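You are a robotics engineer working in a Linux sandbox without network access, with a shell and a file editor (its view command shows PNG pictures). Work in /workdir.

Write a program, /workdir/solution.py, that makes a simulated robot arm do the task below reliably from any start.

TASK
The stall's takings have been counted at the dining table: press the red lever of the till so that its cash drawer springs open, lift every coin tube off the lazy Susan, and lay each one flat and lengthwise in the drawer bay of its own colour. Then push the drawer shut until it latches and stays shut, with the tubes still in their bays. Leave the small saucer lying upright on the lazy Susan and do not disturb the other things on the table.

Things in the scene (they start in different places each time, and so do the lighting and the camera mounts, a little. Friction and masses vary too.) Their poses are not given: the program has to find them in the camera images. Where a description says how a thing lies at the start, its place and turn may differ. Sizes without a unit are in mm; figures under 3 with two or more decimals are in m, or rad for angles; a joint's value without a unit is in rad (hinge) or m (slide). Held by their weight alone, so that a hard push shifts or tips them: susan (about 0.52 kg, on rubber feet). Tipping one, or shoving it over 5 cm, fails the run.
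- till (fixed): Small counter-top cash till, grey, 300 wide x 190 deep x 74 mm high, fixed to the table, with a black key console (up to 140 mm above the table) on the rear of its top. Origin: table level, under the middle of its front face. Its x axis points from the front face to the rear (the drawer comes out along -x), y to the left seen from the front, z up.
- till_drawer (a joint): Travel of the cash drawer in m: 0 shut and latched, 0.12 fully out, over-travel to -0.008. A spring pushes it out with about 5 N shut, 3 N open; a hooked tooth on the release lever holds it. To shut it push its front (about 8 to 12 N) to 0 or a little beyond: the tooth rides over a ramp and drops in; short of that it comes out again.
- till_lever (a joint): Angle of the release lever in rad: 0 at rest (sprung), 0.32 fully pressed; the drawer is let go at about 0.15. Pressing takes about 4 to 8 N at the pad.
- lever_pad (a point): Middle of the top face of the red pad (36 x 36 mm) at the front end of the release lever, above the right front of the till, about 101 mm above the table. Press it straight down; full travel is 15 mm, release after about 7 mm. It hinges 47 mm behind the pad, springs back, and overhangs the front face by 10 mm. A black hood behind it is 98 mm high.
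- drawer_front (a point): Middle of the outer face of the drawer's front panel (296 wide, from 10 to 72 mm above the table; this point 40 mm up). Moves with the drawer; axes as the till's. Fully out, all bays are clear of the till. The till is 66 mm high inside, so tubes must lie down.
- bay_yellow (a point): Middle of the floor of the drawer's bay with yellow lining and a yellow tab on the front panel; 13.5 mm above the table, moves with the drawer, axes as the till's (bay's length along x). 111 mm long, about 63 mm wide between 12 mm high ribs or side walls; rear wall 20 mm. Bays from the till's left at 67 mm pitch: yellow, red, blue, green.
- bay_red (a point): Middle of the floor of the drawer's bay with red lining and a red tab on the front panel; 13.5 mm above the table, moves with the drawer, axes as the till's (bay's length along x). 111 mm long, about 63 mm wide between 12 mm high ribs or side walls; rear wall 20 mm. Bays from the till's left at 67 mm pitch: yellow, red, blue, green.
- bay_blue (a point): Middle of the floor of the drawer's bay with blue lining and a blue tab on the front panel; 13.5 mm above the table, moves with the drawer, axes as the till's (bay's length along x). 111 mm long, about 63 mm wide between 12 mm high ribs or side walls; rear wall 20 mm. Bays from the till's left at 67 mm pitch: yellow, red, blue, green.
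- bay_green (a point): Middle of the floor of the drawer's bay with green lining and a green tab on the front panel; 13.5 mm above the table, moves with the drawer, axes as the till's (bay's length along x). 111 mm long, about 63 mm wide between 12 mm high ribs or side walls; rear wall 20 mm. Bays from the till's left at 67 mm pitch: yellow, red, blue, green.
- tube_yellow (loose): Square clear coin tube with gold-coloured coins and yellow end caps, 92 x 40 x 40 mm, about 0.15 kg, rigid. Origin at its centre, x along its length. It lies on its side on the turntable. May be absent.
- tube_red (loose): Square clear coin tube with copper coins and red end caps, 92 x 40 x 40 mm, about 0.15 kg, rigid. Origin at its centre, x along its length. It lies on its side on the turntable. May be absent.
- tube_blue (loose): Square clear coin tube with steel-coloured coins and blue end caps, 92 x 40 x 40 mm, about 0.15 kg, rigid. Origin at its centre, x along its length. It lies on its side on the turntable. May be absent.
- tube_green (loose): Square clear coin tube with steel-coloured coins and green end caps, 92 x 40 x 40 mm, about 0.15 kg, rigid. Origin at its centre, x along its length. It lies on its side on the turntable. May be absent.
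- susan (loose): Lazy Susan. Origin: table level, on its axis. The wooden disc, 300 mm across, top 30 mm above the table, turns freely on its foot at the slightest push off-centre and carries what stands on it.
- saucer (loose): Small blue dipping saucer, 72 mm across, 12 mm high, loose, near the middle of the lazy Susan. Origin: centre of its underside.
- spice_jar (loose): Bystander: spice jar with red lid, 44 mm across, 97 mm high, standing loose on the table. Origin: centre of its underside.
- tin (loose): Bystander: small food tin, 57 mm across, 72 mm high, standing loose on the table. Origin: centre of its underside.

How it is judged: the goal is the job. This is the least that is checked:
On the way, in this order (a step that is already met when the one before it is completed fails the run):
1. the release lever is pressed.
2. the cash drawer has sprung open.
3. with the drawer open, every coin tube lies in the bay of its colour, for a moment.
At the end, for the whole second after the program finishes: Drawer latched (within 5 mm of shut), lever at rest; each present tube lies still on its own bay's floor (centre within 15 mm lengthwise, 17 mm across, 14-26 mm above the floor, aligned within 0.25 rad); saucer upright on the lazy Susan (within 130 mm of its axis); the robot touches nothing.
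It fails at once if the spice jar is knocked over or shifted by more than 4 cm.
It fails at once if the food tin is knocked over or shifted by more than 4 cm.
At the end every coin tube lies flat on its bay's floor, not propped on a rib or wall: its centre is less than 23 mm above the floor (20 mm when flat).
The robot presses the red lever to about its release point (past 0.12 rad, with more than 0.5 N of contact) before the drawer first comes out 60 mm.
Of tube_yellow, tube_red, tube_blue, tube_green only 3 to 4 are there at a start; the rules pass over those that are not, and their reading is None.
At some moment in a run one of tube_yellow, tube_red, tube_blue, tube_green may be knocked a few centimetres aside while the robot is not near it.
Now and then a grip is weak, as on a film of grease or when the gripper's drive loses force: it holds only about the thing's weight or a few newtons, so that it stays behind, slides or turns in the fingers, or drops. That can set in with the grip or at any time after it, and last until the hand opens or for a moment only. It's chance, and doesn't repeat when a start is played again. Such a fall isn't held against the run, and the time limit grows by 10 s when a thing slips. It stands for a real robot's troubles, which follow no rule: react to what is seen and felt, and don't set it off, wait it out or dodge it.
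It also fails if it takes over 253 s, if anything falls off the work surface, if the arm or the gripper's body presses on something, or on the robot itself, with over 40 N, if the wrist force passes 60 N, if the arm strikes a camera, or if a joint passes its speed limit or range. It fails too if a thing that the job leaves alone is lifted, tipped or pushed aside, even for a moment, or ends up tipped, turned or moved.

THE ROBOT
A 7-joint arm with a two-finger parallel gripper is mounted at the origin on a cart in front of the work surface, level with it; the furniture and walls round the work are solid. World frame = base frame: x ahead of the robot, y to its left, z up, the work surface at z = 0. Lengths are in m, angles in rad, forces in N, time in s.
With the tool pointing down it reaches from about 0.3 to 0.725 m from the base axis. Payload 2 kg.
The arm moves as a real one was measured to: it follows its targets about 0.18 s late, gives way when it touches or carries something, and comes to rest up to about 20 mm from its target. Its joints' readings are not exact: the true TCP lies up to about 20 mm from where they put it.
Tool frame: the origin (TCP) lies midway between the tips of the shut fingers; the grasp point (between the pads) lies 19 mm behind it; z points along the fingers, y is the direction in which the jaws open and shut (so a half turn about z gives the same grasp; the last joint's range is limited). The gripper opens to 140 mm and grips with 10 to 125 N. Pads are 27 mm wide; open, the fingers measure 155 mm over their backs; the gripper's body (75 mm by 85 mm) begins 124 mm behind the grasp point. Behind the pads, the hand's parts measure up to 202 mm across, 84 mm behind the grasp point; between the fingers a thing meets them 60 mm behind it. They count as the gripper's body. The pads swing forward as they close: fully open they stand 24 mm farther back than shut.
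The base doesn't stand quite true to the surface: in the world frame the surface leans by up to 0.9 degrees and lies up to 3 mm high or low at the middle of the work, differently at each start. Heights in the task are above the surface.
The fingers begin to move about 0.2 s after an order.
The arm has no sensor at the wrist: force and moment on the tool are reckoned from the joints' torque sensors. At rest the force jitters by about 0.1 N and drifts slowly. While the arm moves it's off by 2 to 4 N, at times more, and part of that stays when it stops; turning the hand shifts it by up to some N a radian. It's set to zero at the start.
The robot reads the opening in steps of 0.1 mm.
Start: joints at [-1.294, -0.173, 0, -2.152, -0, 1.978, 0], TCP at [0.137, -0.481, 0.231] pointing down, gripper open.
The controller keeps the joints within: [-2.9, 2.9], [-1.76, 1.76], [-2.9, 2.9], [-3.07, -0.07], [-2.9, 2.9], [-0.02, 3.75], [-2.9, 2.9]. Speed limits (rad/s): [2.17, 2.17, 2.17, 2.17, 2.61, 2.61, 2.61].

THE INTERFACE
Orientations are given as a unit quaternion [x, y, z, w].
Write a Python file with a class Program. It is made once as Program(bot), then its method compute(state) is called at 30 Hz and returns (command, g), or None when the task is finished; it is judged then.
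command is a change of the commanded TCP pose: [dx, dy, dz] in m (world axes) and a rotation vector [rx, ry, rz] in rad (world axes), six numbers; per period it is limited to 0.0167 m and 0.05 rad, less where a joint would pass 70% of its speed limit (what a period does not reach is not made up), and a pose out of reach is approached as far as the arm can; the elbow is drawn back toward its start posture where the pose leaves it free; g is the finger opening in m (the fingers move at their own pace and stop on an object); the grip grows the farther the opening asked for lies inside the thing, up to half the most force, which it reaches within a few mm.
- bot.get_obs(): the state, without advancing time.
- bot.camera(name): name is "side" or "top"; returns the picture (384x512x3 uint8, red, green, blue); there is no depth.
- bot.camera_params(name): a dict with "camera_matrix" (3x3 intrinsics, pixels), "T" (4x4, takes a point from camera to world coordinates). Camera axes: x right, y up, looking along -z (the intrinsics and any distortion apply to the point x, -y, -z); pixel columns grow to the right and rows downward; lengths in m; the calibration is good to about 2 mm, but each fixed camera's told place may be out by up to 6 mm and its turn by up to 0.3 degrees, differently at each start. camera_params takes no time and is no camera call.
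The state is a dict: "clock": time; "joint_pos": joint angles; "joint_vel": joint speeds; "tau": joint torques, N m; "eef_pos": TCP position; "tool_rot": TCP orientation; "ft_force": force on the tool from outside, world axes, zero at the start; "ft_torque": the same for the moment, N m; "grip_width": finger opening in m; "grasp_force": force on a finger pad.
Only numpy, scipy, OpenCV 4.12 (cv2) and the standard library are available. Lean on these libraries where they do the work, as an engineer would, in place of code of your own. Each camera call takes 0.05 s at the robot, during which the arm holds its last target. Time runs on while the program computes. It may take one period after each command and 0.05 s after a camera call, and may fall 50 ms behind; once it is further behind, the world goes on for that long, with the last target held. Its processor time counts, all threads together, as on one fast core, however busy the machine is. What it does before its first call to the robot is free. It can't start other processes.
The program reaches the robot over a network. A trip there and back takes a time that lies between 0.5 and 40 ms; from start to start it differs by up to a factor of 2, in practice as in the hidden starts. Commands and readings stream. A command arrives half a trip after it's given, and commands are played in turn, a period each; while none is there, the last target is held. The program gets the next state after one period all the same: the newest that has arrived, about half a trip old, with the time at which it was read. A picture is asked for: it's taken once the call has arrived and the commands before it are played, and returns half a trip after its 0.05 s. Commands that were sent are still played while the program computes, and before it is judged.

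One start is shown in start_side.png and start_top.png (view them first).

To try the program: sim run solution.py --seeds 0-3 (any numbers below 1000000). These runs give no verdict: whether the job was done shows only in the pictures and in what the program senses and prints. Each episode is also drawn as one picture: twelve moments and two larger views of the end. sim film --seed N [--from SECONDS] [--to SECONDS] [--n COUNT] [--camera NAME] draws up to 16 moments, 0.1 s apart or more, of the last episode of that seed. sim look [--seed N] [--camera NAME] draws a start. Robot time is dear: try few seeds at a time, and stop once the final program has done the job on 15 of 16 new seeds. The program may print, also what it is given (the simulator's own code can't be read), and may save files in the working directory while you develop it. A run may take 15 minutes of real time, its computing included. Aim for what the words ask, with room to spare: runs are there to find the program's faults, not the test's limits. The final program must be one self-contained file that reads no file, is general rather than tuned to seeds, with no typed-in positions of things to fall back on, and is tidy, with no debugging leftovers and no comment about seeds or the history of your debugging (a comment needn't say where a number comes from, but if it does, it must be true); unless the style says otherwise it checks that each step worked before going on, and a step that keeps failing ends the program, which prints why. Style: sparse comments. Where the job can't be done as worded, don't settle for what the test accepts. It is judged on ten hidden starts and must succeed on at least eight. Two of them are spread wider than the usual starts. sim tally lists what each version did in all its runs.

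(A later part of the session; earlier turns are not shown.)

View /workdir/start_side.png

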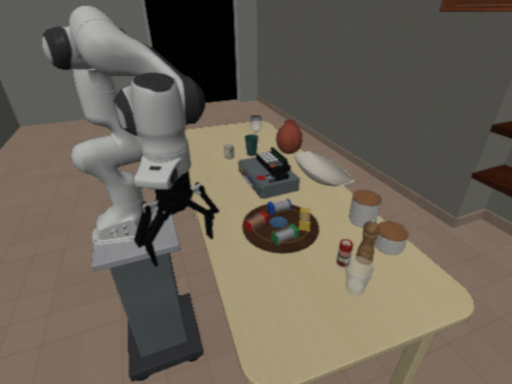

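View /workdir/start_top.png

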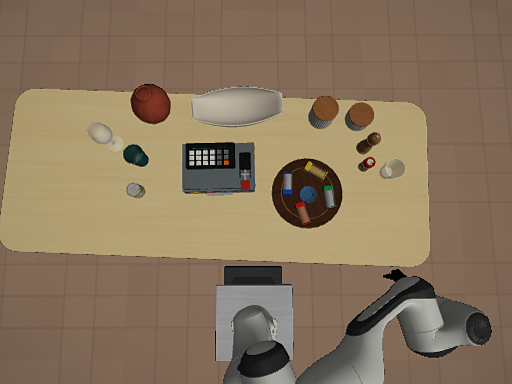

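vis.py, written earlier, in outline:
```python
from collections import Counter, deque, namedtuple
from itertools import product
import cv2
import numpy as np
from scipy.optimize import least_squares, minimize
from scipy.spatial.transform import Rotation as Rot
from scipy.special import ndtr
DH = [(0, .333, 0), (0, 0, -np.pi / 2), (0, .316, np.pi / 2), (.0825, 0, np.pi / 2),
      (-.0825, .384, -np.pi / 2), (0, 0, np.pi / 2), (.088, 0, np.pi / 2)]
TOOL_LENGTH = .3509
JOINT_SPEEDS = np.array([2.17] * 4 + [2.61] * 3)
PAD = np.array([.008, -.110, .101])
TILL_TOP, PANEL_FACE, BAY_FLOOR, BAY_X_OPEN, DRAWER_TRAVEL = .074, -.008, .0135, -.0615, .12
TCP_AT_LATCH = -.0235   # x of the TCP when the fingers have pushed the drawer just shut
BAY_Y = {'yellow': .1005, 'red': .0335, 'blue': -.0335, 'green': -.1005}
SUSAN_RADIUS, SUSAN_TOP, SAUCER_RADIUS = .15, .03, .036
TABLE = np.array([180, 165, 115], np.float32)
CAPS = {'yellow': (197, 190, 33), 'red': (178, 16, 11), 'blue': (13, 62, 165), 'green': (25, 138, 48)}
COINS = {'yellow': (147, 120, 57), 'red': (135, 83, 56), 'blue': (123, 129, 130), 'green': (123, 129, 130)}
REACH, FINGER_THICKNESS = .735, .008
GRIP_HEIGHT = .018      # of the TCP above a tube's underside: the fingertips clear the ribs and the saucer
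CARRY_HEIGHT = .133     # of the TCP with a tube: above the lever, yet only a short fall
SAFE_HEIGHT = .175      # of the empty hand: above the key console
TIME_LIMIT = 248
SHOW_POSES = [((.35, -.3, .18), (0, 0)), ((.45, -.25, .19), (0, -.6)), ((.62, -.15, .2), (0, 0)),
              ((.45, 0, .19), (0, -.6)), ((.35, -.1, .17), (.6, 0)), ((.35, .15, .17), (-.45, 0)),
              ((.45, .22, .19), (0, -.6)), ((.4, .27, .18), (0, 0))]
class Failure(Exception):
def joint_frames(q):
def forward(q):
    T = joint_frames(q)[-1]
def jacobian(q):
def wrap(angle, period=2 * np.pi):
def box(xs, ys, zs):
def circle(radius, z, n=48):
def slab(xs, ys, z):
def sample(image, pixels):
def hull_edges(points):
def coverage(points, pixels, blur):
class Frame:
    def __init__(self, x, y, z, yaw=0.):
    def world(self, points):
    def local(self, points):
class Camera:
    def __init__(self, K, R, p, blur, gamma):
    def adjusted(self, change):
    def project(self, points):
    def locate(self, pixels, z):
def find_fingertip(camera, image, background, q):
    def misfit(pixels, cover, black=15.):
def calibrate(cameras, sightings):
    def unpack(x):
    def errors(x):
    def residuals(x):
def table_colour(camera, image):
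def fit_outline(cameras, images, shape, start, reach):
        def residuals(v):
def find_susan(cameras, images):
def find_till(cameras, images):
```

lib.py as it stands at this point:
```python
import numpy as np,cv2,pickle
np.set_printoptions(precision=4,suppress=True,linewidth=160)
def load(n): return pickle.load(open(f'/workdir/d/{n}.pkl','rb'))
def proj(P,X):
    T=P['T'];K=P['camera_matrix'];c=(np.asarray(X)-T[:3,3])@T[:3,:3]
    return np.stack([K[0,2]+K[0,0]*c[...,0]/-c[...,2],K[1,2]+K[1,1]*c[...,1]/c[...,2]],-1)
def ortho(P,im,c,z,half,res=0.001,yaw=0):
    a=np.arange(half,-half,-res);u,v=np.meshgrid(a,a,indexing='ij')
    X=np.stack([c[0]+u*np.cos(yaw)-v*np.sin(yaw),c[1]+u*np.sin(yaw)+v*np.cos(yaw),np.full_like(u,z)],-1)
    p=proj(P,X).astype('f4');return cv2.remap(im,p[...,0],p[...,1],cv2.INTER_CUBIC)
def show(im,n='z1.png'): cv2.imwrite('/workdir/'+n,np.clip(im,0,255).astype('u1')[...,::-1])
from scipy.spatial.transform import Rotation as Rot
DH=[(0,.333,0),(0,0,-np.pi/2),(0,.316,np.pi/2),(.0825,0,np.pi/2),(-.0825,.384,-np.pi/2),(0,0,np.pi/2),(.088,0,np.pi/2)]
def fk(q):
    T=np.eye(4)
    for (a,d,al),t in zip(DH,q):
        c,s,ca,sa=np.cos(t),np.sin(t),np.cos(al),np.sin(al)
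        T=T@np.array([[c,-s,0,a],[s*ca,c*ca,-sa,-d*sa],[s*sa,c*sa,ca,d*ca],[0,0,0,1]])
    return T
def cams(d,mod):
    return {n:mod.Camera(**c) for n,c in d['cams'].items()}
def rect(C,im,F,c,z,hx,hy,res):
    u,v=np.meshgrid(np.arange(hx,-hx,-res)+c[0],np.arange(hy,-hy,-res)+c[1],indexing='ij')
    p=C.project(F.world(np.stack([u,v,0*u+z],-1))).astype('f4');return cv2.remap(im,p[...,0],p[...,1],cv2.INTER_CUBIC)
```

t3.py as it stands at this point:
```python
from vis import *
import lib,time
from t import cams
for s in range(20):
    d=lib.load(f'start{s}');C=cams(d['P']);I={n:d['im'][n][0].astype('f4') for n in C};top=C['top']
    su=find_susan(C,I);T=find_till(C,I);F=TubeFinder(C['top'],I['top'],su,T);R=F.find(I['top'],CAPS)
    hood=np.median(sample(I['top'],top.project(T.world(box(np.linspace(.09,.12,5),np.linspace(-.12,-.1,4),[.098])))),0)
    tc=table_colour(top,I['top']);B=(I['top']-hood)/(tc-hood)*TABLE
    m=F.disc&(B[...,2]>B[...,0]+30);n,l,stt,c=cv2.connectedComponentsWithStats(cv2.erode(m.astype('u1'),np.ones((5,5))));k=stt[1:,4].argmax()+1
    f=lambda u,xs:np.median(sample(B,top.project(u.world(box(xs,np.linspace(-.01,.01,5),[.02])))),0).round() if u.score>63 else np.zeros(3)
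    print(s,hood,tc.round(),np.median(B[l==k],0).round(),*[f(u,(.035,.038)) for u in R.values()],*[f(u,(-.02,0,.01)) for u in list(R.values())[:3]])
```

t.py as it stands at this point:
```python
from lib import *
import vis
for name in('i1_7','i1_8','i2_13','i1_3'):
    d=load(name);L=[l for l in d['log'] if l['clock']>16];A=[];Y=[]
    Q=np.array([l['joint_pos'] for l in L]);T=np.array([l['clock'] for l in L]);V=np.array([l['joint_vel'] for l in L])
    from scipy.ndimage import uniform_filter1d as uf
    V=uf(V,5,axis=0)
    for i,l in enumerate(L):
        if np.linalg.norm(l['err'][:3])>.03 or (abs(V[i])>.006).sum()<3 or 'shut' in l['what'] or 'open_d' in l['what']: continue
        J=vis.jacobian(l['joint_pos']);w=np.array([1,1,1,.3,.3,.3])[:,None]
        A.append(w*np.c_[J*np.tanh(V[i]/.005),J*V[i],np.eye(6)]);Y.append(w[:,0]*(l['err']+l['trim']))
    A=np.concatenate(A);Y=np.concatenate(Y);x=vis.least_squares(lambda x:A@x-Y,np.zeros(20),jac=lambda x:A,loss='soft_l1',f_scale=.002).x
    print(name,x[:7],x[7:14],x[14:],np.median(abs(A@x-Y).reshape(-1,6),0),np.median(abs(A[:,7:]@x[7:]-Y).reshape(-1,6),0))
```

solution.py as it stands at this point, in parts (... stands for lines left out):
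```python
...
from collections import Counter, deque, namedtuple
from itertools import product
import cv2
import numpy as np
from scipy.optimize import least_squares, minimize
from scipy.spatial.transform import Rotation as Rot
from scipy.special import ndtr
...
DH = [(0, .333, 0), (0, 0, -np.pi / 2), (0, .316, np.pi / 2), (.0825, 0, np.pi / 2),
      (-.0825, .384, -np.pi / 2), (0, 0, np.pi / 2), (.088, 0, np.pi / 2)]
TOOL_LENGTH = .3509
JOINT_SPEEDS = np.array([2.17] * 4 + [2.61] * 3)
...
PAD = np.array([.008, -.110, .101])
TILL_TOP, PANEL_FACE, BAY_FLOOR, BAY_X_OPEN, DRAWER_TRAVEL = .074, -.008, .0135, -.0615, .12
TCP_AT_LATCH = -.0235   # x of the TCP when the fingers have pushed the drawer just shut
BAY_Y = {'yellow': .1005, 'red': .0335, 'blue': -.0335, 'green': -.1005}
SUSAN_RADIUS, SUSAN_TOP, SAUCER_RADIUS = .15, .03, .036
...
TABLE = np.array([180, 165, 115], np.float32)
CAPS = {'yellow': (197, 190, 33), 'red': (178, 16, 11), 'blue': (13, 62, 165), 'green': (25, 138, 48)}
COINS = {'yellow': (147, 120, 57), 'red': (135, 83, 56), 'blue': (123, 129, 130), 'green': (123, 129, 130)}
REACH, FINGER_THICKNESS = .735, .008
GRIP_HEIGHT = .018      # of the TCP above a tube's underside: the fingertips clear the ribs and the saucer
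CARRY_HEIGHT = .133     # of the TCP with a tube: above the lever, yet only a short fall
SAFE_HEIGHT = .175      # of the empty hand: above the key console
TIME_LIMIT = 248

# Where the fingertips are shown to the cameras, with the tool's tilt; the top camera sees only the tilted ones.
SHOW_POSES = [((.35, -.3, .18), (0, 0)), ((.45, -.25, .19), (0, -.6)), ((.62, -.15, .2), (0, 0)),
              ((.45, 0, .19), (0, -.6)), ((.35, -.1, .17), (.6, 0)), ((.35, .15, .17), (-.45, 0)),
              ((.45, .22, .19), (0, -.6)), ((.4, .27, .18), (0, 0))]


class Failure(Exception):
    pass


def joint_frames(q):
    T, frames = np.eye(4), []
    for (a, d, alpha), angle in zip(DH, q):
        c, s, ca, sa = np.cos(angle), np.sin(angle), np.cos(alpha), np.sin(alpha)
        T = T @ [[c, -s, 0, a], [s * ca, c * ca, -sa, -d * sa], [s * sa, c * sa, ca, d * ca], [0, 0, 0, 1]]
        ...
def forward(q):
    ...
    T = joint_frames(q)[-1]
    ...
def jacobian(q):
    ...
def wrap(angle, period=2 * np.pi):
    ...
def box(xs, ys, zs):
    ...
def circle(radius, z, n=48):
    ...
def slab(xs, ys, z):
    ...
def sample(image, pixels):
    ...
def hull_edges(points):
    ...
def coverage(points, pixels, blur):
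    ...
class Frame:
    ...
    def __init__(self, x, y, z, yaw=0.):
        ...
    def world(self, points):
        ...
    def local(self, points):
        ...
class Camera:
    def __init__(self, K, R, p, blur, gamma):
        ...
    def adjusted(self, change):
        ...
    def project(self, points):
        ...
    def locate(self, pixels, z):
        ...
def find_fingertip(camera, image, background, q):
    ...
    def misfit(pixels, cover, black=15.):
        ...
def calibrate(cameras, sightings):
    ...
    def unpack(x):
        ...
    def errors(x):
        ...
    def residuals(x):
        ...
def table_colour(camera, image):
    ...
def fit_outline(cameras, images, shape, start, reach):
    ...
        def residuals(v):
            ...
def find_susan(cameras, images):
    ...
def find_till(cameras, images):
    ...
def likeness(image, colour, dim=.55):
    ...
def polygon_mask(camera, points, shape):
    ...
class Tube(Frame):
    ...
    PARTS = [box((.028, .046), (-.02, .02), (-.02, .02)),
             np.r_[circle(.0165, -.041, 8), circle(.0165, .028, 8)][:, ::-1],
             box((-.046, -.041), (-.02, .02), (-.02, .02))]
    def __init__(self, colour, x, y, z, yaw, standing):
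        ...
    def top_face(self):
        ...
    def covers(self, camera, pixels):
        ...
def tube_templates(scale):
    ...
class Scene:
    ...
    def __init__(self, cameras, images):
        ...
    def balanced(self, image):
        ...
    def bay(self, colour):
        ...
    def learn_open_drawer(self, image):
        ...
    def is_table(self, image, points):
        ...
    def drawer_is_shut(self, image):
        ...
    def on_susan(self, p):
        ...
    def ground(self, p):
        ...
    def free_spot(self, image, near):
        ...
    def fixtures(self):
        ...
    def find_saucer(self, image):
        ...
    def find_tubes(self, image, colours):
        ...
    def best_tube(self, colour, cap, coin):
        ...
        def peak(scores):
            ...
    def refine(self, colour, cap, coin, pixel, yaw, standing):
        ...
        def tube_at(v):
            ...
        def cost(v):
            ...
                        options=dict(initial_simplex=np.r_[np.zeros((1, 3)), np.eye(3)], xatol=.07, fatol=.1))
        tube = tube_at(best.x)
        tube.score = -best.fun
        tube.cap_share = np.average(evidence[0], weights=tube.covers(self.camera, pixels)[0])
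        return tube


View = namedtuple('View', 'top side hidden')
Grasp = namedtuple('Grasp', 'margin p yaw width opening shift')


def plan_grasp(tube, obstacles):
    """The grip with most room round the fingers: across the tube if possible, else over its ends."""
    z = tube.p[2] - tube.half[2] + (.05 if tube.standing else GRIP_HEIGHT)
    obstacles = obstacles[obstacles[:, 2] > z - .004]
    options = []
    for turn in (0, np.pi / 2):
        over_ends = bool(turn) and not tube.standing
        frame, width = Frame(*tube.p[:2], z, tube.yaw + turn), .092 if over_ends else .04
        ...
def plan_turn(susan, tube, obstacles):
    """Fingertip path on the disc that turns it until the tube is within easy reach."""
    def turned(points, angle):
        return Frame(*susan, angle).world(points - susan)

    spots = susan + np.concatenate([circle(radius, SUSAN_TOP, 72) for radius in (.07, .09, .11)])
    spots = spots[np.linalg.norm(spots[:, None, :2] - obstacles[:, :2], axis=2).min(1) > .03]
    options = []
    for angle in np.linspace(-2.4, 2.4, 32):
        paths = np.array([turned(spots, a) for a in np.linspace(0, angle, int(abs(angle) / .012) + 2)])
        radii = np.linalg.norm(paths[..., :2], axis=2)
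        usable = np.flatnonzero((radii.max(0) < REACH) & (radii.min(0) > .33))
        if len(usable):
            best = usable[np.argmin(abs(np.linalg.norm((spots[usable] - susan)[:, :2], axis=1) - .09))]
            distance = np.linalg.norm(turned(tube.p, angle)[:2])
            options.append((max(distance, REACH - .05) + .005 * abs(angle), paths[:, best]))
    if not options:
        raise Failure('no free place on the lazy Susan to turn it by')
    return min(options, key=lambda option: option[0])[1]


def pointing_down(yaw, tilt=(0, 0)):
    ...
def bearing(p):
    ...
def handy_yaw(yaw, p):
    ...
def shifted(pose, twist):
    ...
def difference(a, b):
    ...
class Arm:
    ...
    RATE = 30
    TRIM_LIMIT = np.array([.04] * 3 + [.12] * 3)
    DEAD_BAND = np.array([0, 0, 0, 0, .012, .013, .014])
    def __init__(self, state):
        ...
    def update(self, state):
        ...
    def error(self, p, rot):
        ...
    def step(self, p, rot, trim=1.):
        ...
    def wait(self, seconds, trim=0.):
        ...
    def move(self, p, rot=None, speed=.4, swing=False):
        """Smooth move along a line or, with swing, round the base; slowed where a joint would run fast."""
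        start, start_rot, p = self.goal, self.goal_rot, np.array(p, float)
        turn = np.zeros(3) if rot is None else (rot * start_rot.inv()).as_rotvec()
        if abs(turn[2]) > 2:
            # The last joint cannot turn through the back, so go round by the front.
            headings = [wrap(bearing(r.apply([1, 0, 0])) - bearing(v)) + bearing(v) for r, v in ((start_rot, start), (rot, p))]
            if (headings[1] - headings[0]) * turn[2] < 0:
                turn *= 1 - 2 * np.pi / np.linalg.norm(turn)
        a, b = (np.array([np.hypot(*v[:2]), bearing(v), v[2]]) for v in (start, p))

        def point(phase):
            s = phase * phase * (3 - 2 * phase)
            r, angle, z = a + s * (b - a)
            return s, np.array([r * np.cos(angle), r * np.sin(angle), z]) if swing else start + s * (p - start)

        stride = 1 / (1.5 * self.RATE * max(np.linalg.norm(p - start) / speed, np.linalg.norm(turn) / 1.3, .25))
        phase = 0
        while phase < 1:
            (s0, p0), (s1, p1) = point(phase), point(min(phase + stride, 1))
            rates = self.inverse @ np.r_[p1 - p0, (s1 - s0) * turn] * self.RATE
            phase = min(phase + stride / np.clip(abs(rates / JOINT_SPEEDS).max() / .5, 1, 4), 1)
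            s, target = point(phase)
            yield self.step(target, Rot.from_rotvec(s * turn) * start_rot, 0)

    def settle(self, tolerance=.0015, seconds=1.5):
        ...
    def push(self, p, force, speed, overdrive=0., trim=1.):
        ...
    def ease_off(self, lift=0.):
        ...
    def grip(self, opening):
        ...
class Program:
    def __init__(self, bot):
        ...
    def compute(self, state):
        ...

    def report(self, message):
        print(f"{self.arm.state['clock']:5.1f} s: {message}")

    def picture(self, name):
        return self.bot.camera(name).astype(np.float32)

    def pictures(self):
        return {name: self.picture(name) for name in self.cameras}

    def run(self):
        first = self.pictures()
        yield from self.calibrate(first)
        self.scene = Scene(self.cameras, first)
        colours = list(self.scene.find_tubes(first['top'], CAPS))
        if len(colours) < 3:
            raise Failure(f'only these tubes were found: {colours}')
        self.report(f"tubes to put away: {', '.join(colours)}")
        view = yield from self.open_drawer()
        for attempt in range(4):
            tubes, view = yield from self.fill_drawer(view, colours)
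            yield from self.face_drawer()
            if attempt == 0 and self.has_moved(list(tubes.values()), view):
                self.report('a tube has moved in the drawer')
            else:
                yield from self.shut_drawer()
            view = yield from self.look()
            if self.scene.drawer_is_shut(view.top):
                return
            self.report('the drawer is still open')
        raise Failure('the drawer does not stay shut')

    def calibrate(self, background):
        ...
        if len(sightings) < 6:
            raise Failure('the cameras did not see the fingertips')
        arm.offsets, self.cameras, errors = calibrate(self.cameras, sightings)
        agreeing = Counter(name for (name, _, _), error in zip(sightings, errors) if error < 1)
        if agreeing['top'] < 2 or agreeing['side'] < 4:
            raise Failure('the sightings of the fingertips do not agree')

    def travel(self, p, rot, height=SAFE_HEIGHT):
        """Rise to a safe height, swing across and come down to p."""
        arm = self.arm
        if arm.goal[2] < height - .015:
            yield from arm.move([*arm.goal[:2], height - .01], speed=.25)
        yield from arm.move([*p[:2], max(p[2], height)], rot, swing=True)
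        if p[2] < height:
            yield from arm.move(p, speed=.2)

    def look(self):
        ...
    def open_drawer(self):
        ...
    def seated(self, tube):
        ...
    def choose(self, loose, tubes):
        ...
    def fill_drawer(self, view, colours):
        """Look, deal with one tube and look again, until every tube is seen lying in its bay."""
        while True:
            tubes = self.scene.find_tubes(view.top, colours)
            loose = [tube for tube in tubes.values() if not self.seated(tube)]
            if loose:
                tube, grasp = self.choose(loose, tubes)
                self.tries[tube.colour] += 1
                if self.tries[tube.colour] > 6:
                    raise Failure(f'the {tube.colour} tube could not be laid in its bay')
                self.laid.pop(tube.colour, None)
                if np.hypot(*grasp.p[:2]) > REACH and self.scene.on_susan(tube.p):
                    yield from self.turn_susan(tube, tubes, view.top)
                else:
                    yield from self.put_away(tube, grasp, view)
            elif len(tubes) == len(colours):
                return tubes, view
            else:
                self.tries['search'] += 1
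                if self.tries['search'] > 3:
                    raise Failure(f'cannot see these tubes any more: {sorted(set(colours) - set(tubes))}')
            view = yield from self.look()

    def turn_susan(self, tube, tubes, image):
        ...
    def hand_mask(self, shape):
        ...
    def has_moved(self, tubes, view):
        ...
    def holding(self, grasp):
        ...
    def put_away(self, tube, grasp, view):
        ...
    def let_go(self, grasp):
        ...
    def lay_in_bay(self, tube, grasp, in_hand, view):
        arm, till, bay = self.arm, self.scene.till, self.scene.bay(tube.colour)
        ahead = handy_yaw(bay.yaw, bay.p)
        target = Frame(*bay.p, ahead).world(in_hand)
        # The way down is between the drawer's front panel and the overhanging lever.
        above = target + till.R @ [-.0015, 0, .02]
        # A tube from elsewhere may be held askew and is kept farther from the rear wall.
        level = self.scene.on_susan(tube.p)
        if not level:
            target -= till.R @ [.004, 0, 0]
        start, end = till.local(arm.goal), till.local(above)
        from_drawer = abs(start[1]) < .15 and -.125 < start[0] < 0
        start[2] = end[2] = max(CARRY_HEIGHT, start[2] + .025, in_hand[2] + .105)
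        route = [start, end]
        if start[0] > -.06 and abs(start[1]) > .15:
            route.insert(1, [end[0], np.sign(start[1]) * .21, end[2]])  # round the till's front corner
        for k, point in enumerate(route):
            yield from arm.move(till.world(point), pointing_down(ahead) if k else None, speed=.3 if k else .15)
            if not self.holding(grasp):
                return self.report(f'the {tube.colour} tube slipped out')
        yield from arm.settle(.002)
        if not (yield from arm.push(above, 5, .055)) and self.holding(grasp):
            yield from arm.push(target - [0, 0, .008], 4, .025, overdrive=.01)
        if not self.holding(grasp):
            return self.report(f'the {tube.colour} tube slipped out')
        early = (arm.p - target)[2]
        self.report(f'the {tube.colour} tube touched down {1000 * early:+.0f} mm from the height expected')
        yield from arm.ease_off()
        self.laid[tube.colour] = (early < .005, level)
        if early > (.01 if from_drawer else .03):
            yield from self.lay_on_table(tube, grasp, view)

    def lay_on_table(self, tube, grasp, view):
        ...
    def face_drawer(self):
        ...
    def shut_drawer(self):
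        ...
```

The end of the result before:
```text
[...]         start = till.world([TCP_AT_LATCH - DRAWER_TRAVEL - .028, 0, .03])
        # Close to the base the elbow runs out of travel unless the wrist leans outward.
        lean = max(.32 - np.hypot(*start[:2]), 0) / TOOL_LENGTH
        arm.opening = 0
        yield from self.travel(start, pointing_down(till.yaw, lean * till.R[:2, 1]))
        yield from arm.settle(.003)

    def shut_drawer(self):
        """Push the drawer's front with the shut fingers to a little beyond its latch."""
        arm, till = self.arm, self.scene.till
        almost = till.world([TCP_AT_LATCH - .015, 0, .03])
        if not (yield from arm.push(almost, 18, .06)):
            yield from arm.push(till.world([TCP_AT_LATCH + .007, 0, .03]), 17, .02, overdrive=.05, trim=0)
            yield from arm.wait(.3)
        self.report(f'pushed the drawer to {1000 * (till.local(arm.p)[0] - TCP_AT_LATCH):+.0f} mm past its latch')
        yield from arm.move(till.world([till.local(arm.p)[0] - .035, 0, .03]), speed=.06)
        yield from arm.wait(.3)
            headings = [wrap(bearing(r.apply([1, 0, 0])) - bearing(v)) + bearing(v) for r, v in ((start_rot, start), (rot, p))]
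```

```bash
cd /workdir; python3 - <<'E'
from vis import *
import lib
from t3 import cams
E
cat > t.py <<'E'
from vis import *
import lib
def cams(P): return {n:Camera(P[n]['camera_matrix'],P[n]['T'][:3,:3],P[n]['T'][:3,3],*a) for n,a in(('top',(.4,1.)),('side',(.9,1.8)))}
o=[]
for s in(13,5,14):
    d=lib.load(f'start{s}');C=cams(d['P']);I={n:d['im'][n][0].astype('f4') for n in C};su=find_susan(C,I);row=[]
    for n in C:
        u,v=C[n].project(su).astype(int);im=cv2.resize(I[n][v-60:v+50,u-75:u+75],None,fx=5,fy=5,interpolation=cv2.INTER_CUBIC)
        for r,z,c in((.15,0,(255,255,255)),(.18,.125,(255,0,255))):
            cv2.polylines(im,[((C[n].project(su+circle(r,z))-[u-75,v-60]+.5)*5).astype('i4')],True,c,1)
        row.append(im)
    o.append(np.hstack(row))
    if s==13:
        f=lambda n:cv2.connectedComponentsWithStats((likeness(I[n],(150,92,48),.7)>.7).astype('u1'))
        pts={}
        for n in C:
            k,_,st,c=f(n);pts[n]=[c[i] for i in range(1,k) if 200<st[i,4]<700];print(n,pts[n])
        for a in pts['top']:
            for b in pts['side']:
                r=least_squares(lambda p:np.r_[C['top'].project(p)-a,C['side'].project(p)-b],[.8,-.3,.1])
                if r.cost<4: print(r.x,np.linalg.norm((r.x-su)[:2]))
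lib.show(np.vstack(o))
E
python3 t.py
```

View /workdir/z1.png

```text
i1_7 [0.0119 0.007  0.0029 0.0009 0.024  0.016  0.0259] [ 0.1151  0.1397  0.1097  0.175  -0.02    0.1985  0.1318] [ 0.0071 -0.0053  0.0061 -0.0166 -0.0121  0.0051] [0.0026 0.0024 0.0028 0.0029 0.002  0.0019] [0.0043 0.0065 0.0047 0.0054 0.0029 0.0039]
i1_8 [-0.0009  0.0012 -0.0021  0.0039  0.0165  0.0192  0.0202] [ 0.1583  0.1689  0.121   0.2038 -0.0469  0.2219  0.1238] [ 0.0074 -0.0067  0.0043 -0.016  -0.0107  0.001 ] [0.0048 0.002  0.0031 0.0029 0.0024 0.0015] [0.0058 0.0042 0.0029 0.0041 0.0039 0.003 ]
i2_13 [0.0028 0.0005 0.0077 0.0012 0.0124 0.0159 0.0171] [ 0.1125  0.1904  0.0633  0.2194 -0.005   0.2427  0.1436] [ 0.0051 -0.0058  0.006  -0.0146 -0.0131  0.0038] [0.0049 0.0029 0.0025 0.0026 0.0019 0.0021] [0.006  0.0041 0.0021 0.0033 0.0039 0.0033]
i1_3 [ 0.0053  0.0056 -0.001   0.0014  0.0223  0.0147  0.0236] [ 0.1074  0.1453  0.1123  0.1683 -0.0728  0.1951  0.1017] [ 0.0073 -0.0041  0.0055 -0.0124 -0.0151  0.0066] [0.0017 0.0024 0.0031 0.0033 0.0016 0.0018] [0.0028 0.0048 0.0042 0.0055 0.0035 0.0036]
top [array([325.6838, 105.9387]), array([359.9553, 116.1191])]
side [array([284.4912, 137.193 ])]
Traceback (most recent call last):
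  File "<stdin>", line 3, in <module>
  File "/workdir/t3.py", line 5, in <module>
    d=lib.load(f'start{s}');C=cams(d['P']);I={n:d['im'][n][0].astype('f4') for n in C};top=C['top']
                              ~~~~^^^^^^^^
TypeError: cams() missing 1 required positional argument: 'mod'
```

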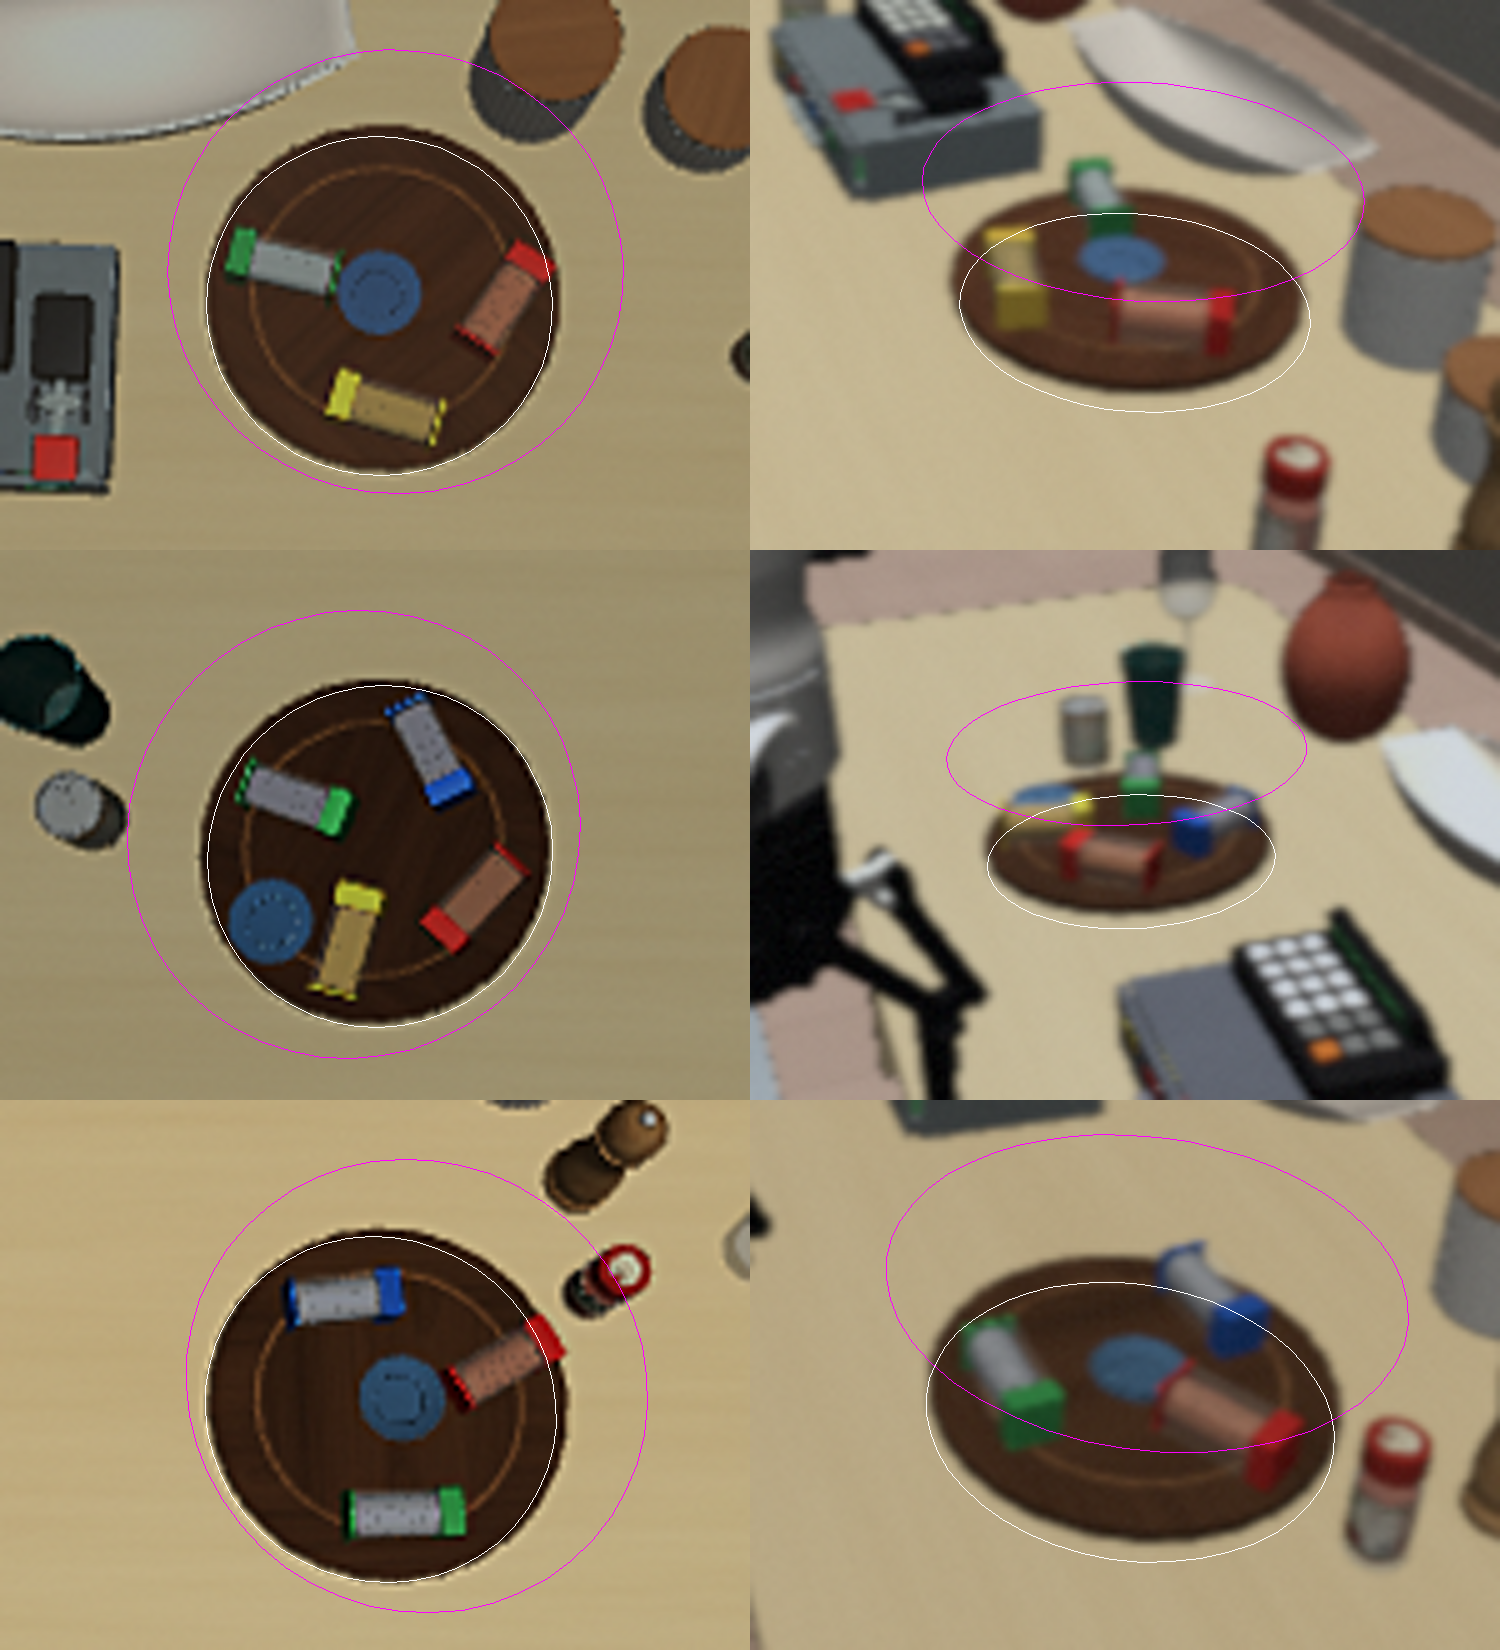

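```bash
cd /workdir; python3 - <<'E'
t=open('mot.py').read()
def R(a,b):
    global t
    assert a in t,a
    t=t.replace(a,b)
R("""            headings = [wrap(bearing(r.apply([1, 0, 0])) - bearing(v)) + bearing(v) for r, v in ((start_rot, start), (rot, p))]
""","""            headings = [wrap(bearing(r.apply([1, 0, 0])) - bearing(v)) + bearing(v)
                        for r, v in ((start_rot, start), (rot, p))]
""")
R("np.linspace(-2.4, 2.4, 32)","np.linspace(-3, 3, 40)")
R("int(abs(angle) / .012)","int(abs(angle) / .015)")
R("max(distance, REACH - .05) + .005 * abs(angle)","max(distance, REACH - .12) + .005 * abs(angle)")
R('''until the tube is within easy reach."""''','''to bring the tube well within reach."""''')
R("""        colours = list(self.scene.find_tubes(first['top'], CAPS))
""","""        colours = [colour for colour, tube in self.scene.find_tubes(first['top'], CAPS).items()
                   if self.scene.on_susan(tube.p) and not tube.standing]
""")
R("""                return self.report(f'the {tube.colour} tube slipped out')
        yield from arm.settle(.002)
""","""                return self.report(f'the {tube.colour} tube slipped out')
            if k == 0 and arm.state['grasp_force'] < 20:
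                self.report(f'the grip on the {tube.colour} tube is weak; putting it back')
                yield from arm.push(grasp.p, 3.5, .04)
                return (yield from arm.ease_off())
        yield from arm.settle(.002)
""")
R("""            elif len(tubes) == len(colours):
""","""            elif len(tubes) == len(colours):
                offsets = [(c, *1000 * self.scene.bay(c).local(tube.p)) for c, tube in tubes.items()]
                self.report('all in their bays, off centre by (mm): '
                            + ', '.join(f'{c} {x:+.0f} {y:+.0f}' for c, x, y, _ in offsets))
""")
R("def travel(self, p, rot, height=SAFE_HEIGHT):","def travel(self, p, rot):")
R("""        if arm.goal[2] < height - .015:
            yield from arm.move([*arm.goal[:2], height - .01], speed=.25)
        yield from arm.move([*p[:2], max(p[2], height)], rot, swing=True)
        if p[2] < height:""","""        if arm.goal[2] < SAFE_HEIGHT - .015:
            yield from arm.move([*arm.goal[:2], SAFE_HEIGHT - .01], speed=.25)
        yield from arm.move([*p[:2], max(p[2], SAFE_HEIGHT)], rot, swing=True)
        if p[2] < SAFE_HEIGHT:""")
R("""    def pictures(self):
        return {name: self.picture(name) for name in self.cameras}

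""","")
R("first = self.pictures()","first = {name: self.picture(name) for name in self.cameras}")
R("View = namedtuple('View', 'top side hidden')\nGrasp = namedtuple('Grasp', 'margin p yaw width opening shift')\n\n\n","")
open('mot.py','w').write(t)
t=open('vis.py').read()
R("\n\nclass Failure","\nView = namedtuple('View', 'top side hidden')\nGrasp = namedtuple('Grasp', 'margin p yaw width opening shift')\n\n\nclass Failure")
open('vis.py','w').write(t)
E
cat vis.py mot.py > solution.py; awk 'length>120' solution.py; sed -n 1,60p solution.py; sim run solution.py --seeds 100-107
```

```text
"""Open the till, sort the coin tubes from the lazy Susan into its drawer, and shut it."""
from collections import Counter, deque, namedtuple
from itertools import product

import cv2
import numpy as np
from scipy.optimize import least_squares, minimize
from scipy.spatial.transform import Rotation as Rot
from scipy.special import ndtr

# Arm: modified DH rows (a, d, alpha) and the distance from the last joint's frame to the TCP.
DH = [(0, .333, 0), (0, 0, -np.pi / 2), (0, .316, np.pi / 2), (.0825, 0, np.pi / 2),
      (-.0825, .384, -np.pi / 2), (0, 0, np.pi / 2), (.088, 0, np.pi / 2)]
TOOL_LENGTH = .3509
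JOINT_SPEEDS = np.array([2.17] * 4 + [2.61] * 3)

# Till, in its own frame.
PAD = np.array([.008, -.110, .101])
TILL_TOP, PANEL_FACE, BAY_FLOOR, BAY_X_OPEN, DRAWER_TRAVEL = .074, -.008, .0135, -.0615, .12
TCP_AT_LATCH = -.0235   # x of the TCP when the fingers have pushed the drawer just shut
BAY_Y = {'yellow': .1005, 'red': .0335, 'blue': -.0335, 'green': -.1005}
SUSAN_RADIUS, SUSAN_TOP, SAUCER_RADIUS = .15, .03, .036

# Colours in a picture whose lighting has been evened out so that the table has the colour TABLE.
TABLE = np.array([180, 165, 115], np.float32)
CAPS = {'yellow': (197, 190, 33), 'red': (178, 16, 11), 'blue': (13, 62, 165), 'green': (25, 138, 48)}
COINS = {'yellow': (147, 120, 57), 'red': (135, 83, 56), 'blue': (123, 129, 130), 'green': (123, 129, 130)}

REACH, FINGER_THICKNESS = .735, .008
GRIP_HEIGHT = .018      # of the TCP above a tube's underside: the fingertips clear the ribs and the saucer
CARRY_HEIGHT = .133     # of the TCP with a tube: above the lever, yet only a short fall
SAFE_HEIGHT = .175      # of the empty hand: above the key console
TIME_LIMIT = 248

# Where the fingertips are shown to the cameras, with the tool's tilt; the top camera sees only the tilted ones.
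SHOW_POSES = [((.35, -.3, .18), (0, 0)), ((.45, -.25, .19), (0, -.6)), ((.62, -.15, .2), (0, 0)),
              ((.45, 0, .19), (0, -.6)), ((.35, -.1, .17), (.6, 0)), ((.35, .15, .17), (-.45, 0)),
              ((.45, .22, .19), (0, -.6)), ((.4, .27, .18), (0, 0))]

View = namedtuple('View', 'top side hidden')
Grasp = namedtuple('Grasp', 'margin p yaw width opening shift')


class Failure(Exception):
    pass


def joint_frames(q):
    T, frames = np.eye(4), []
    for (a, d, alpha), angle in zip(DH, q):
        c, s, ca, sa = np.cos(angle), np.sin(angle), np.cos(alpha), np.sin(alpha)
        T = T @ [[c, -s, 0, a], [s * ca, c * ca, -sa, -d * sa], [s * sa, c * sa, ca, d * ca], [0, 0, 0, 1]]
        frames.append(T)
    return np.array(frames)


def forward(q):
    """TCP position and rotation matrix for the joint angles q."""
    T = joint_frames(q)[-1]
    return T[:3, 3] + TOOL_LENGTH * T[:3, 2], T[:3, :3]
seed 100: ran (120.06 s, 4.22 s of it while the program computed)
  peaks (forces smoothed over 0.04 s; joint_speed as a share of its limit): {'wrist_N': 17.24, 'joint_speed': 0.57}
  printed:
     13.8 s: tubes to put away: yellow, red, blue, green
     38.5 s: the yellow tube touched down -2 mm from the height expected
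     58.5 s: the red tube touched down -0 mm from the height expected
     78.6 s: the blue tube touched down -2 mm from the height expected
     98.3 s: the green tube touched down -1 mm from the height expected
    103.3 s: all in their bays, off centre by (mm): yellow -1 +1, red -2 +1, blue -2 +1, green -1 +1
    113.0 s: pushed the drawer to +10 mm past its latch
    Done: the tubes were seen in their bays and the drawer is shut.
seed 101: ran (108.4 s, 3.46 s of it while the program computed)
  peaks (forces smoothed over 0.04 s; joint_speed as a share of its limit): {'wrist_N': 19.16, 'joint_speed': 0.62}
  printed:
     13.9 s: tubes to put away: yellow, red, green
     30.3 s: something has moved by the green tube
     48.9 s: the green tube touched down -3 mm from the height expected
     68.3 s: the red tube touched down +0 mm from the height expected
     87.1 s: the yellow tube touched down -2 mm from the height expected
     91.9 s: all in their bays, off centre by (mm): yellow -0 +0, red -1 +0, green -2 +1
    101.5 s: pushed the drawer to +7 mm past its latch
    Done: the tubes were seen in their bays and the drawer is shut.
seed 102: ran (119.69 s, 4.05 s of it while the program computed)
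  peaks (forces smoothed over 0.04 s; joint_speed as a share of its limit): {'wrist_N': 20.03, 'joint_speed': 0.63}
  printed:
     14.1 s: tubes to put away: yellow, red, blue, green
     40.1 s: the green tube touched down -2 mm from the height expected
     59.9 s: the blue tube touched down -2 mm from the height expected
     79.3 s: the red tube touched down -2 mm from the height expected
     97.8 s: the yellow tube touched down -1 mm from the height expected
    102.8 s: all in their bays, off centre by (mm): yellow -3 +1, red +2 +0, blue -2 +1, green -2 +1
    112.6 s: pushed the drawer to +8 mm past its latch
    Done: the tubes were seen in their bays and the drawer is shut.
seed 103: ran (101.67 s, 3.07 s of it while the program computed)
  peaks (forces smoothed over 0.04 s; joint_speed as a share of its limit): {'wrist_N': 19.82, 'joint_speed': 0.65}
  printed:
     13.7 s: tubes to put away: yellow, red, green
     42.1 s: the green tube touched down -1 mm from the height expected
     61.7 s: the red tube touched down -1 mm from the height expected
     80.2 s: the yellow tube touched down -0 mm from the height expected
     85.0 s: all in their bays, off centre by (mm): yellow -1 +1, red -1 +0, green -1 +2
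     94.7 s: pushed the drawer to +8 mm past its latch
    Done: the tubes were seen in their bays and the drawer is shut.
seed 104: ran (138.27 s, 7.34 s of it while the program computed)
  peaks (forces smoothed over 0.04 s; joint_speed as a share of its limit): {'wrist_N': 19.64, 'joint_speed': 0.65}
  printed:
     13.9 s: tubes to put away: red, blue, green
     38.0 s: the red tube touched down -1 mm from the height expected
     58.2 s: the blue tube touched down -1 mm from the height expected
     67.7 s: something has moved by the green tube
     74.4 s: something has moved by the green tube
     80.9 s: something has moved by the green tube
     87.6 s: something has moved by the green tube
     94.1 s: something has moved by the green tube
    100.7 s: something has moved by the green tube
    107.3 s: something has moved by the green tube
    113.9 s: something has moved by the green tube
    120.4 s: something has moved by the green tube
    127.1 s: something has moved by the green tube
    133.7 s: something has moved by the green tube
    Gave up: the green tube could not be laid in its bay
seed 105: ran (118.33 s, 4.36 s of it while the program computed)
  peaks (forces smoothed over 0.04 s; joint_speed as a share of its limit): {'wrist_N': 18.54, 'joint_speed': 0.62}
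  printed:
     14.0 s: tubes to put away: yellow, red, blue, green
     38.2 s: the yellow tube touched down -2 mm from the height expected
     57.2 s: the red tube touched down -3 mm from the height expected
     76.8 s: the blue tube touched down -2 mm from the height expected
     96.7 s: the green tube touched down -1 mm from the height expected
    101.6 s: all in their bays, off centre by (mm): yellow -1 +0, red +2 +0, blue -1 +0, green -1 +0
    111.3 s: pushed the drawer to +8 mm past its latch
    Done: the tubes were seen in their bays and the drawer is shut.
seed 106: ran (169.38 s, 5.36 s of it while the program computed)
  peaks (forces smoothed over 0.04 s; joint_speed as a share of its limit): {'wrist_N': 19.12, 'joint_speed': 0.63}
  printed:
     13.9 s: tubes to put away: yellow, blue, green
     40.5 s: the green tube touched down +1 mm from the height expected
     60.7 s: the blue tube touched down -1 mm from the height expected
     84.7 s: the yellow tube touched down +117 mm from the height expected
     85.0 s: moving the yellow tube to a free spot
    106.3 s: missed the yellow tube
    120.9 s: the fingers met something by the yellow tube
    121.8 s: missed the yellow tube
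    134.2 s: the fingers met something by the yellow tube
    135.1 s: missed the yellow tube
    147.5 s: the fingers met something by the yellow tube
    148.3 s: missed the yellow tube
    160.7 s: the fingers met something by the yellow tube
    161.6 s: missed the yellow tube
    Gave up: the yellow tube could not be laid in its bay
seed 107: ran (107.36 s, 3.47 s of it while the program computed)
  peaks (forces smoothed over 0.04 s; joint_speed as a share of its limit): {'wrist_N': 18.43, 'joint_speed': 0.58}
  printed:
     13.8 s: tubes to put away: yellow, red, blue
     39.1 s: the yellow tube touched down -1 mm from the height expected
     48.0 s: something has moved by the red tube
     66.9 s: the red tube touched down -1 mm from the height expected
     85.8 s: the blue tube touched down -2 mm from the height expected
     90.9 s: all in their bays, off centre by (mm): yellow -2 -0, red -1 +1, blue -1 -0
    100.4 s: pushed the drawer to +9 mm past its latch
    Done: the tubes were seen in their bays and the drawer is shut.
seed 100 drawn, picture: /workdir/pics/film_54_100.png
seed 101 drawn, picture: /workdir/pics/film_54_101.png
seed 102 drawn, picture: /workdir/pics/film_54_102.png
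seed 103 drawn, picture: /workdir/pics/film_54_103.png
seed 104 drawn, picture: /workdir/pics/film_54_104.png
seed 105 drawn, picture: /workdir/pics/film_54_105.png
seed 106 drawn, picture: /workdir/pics/film_54_106.png
seed 107 drawn, picture: /workdir/pics/film_54_107.png
8 run
```

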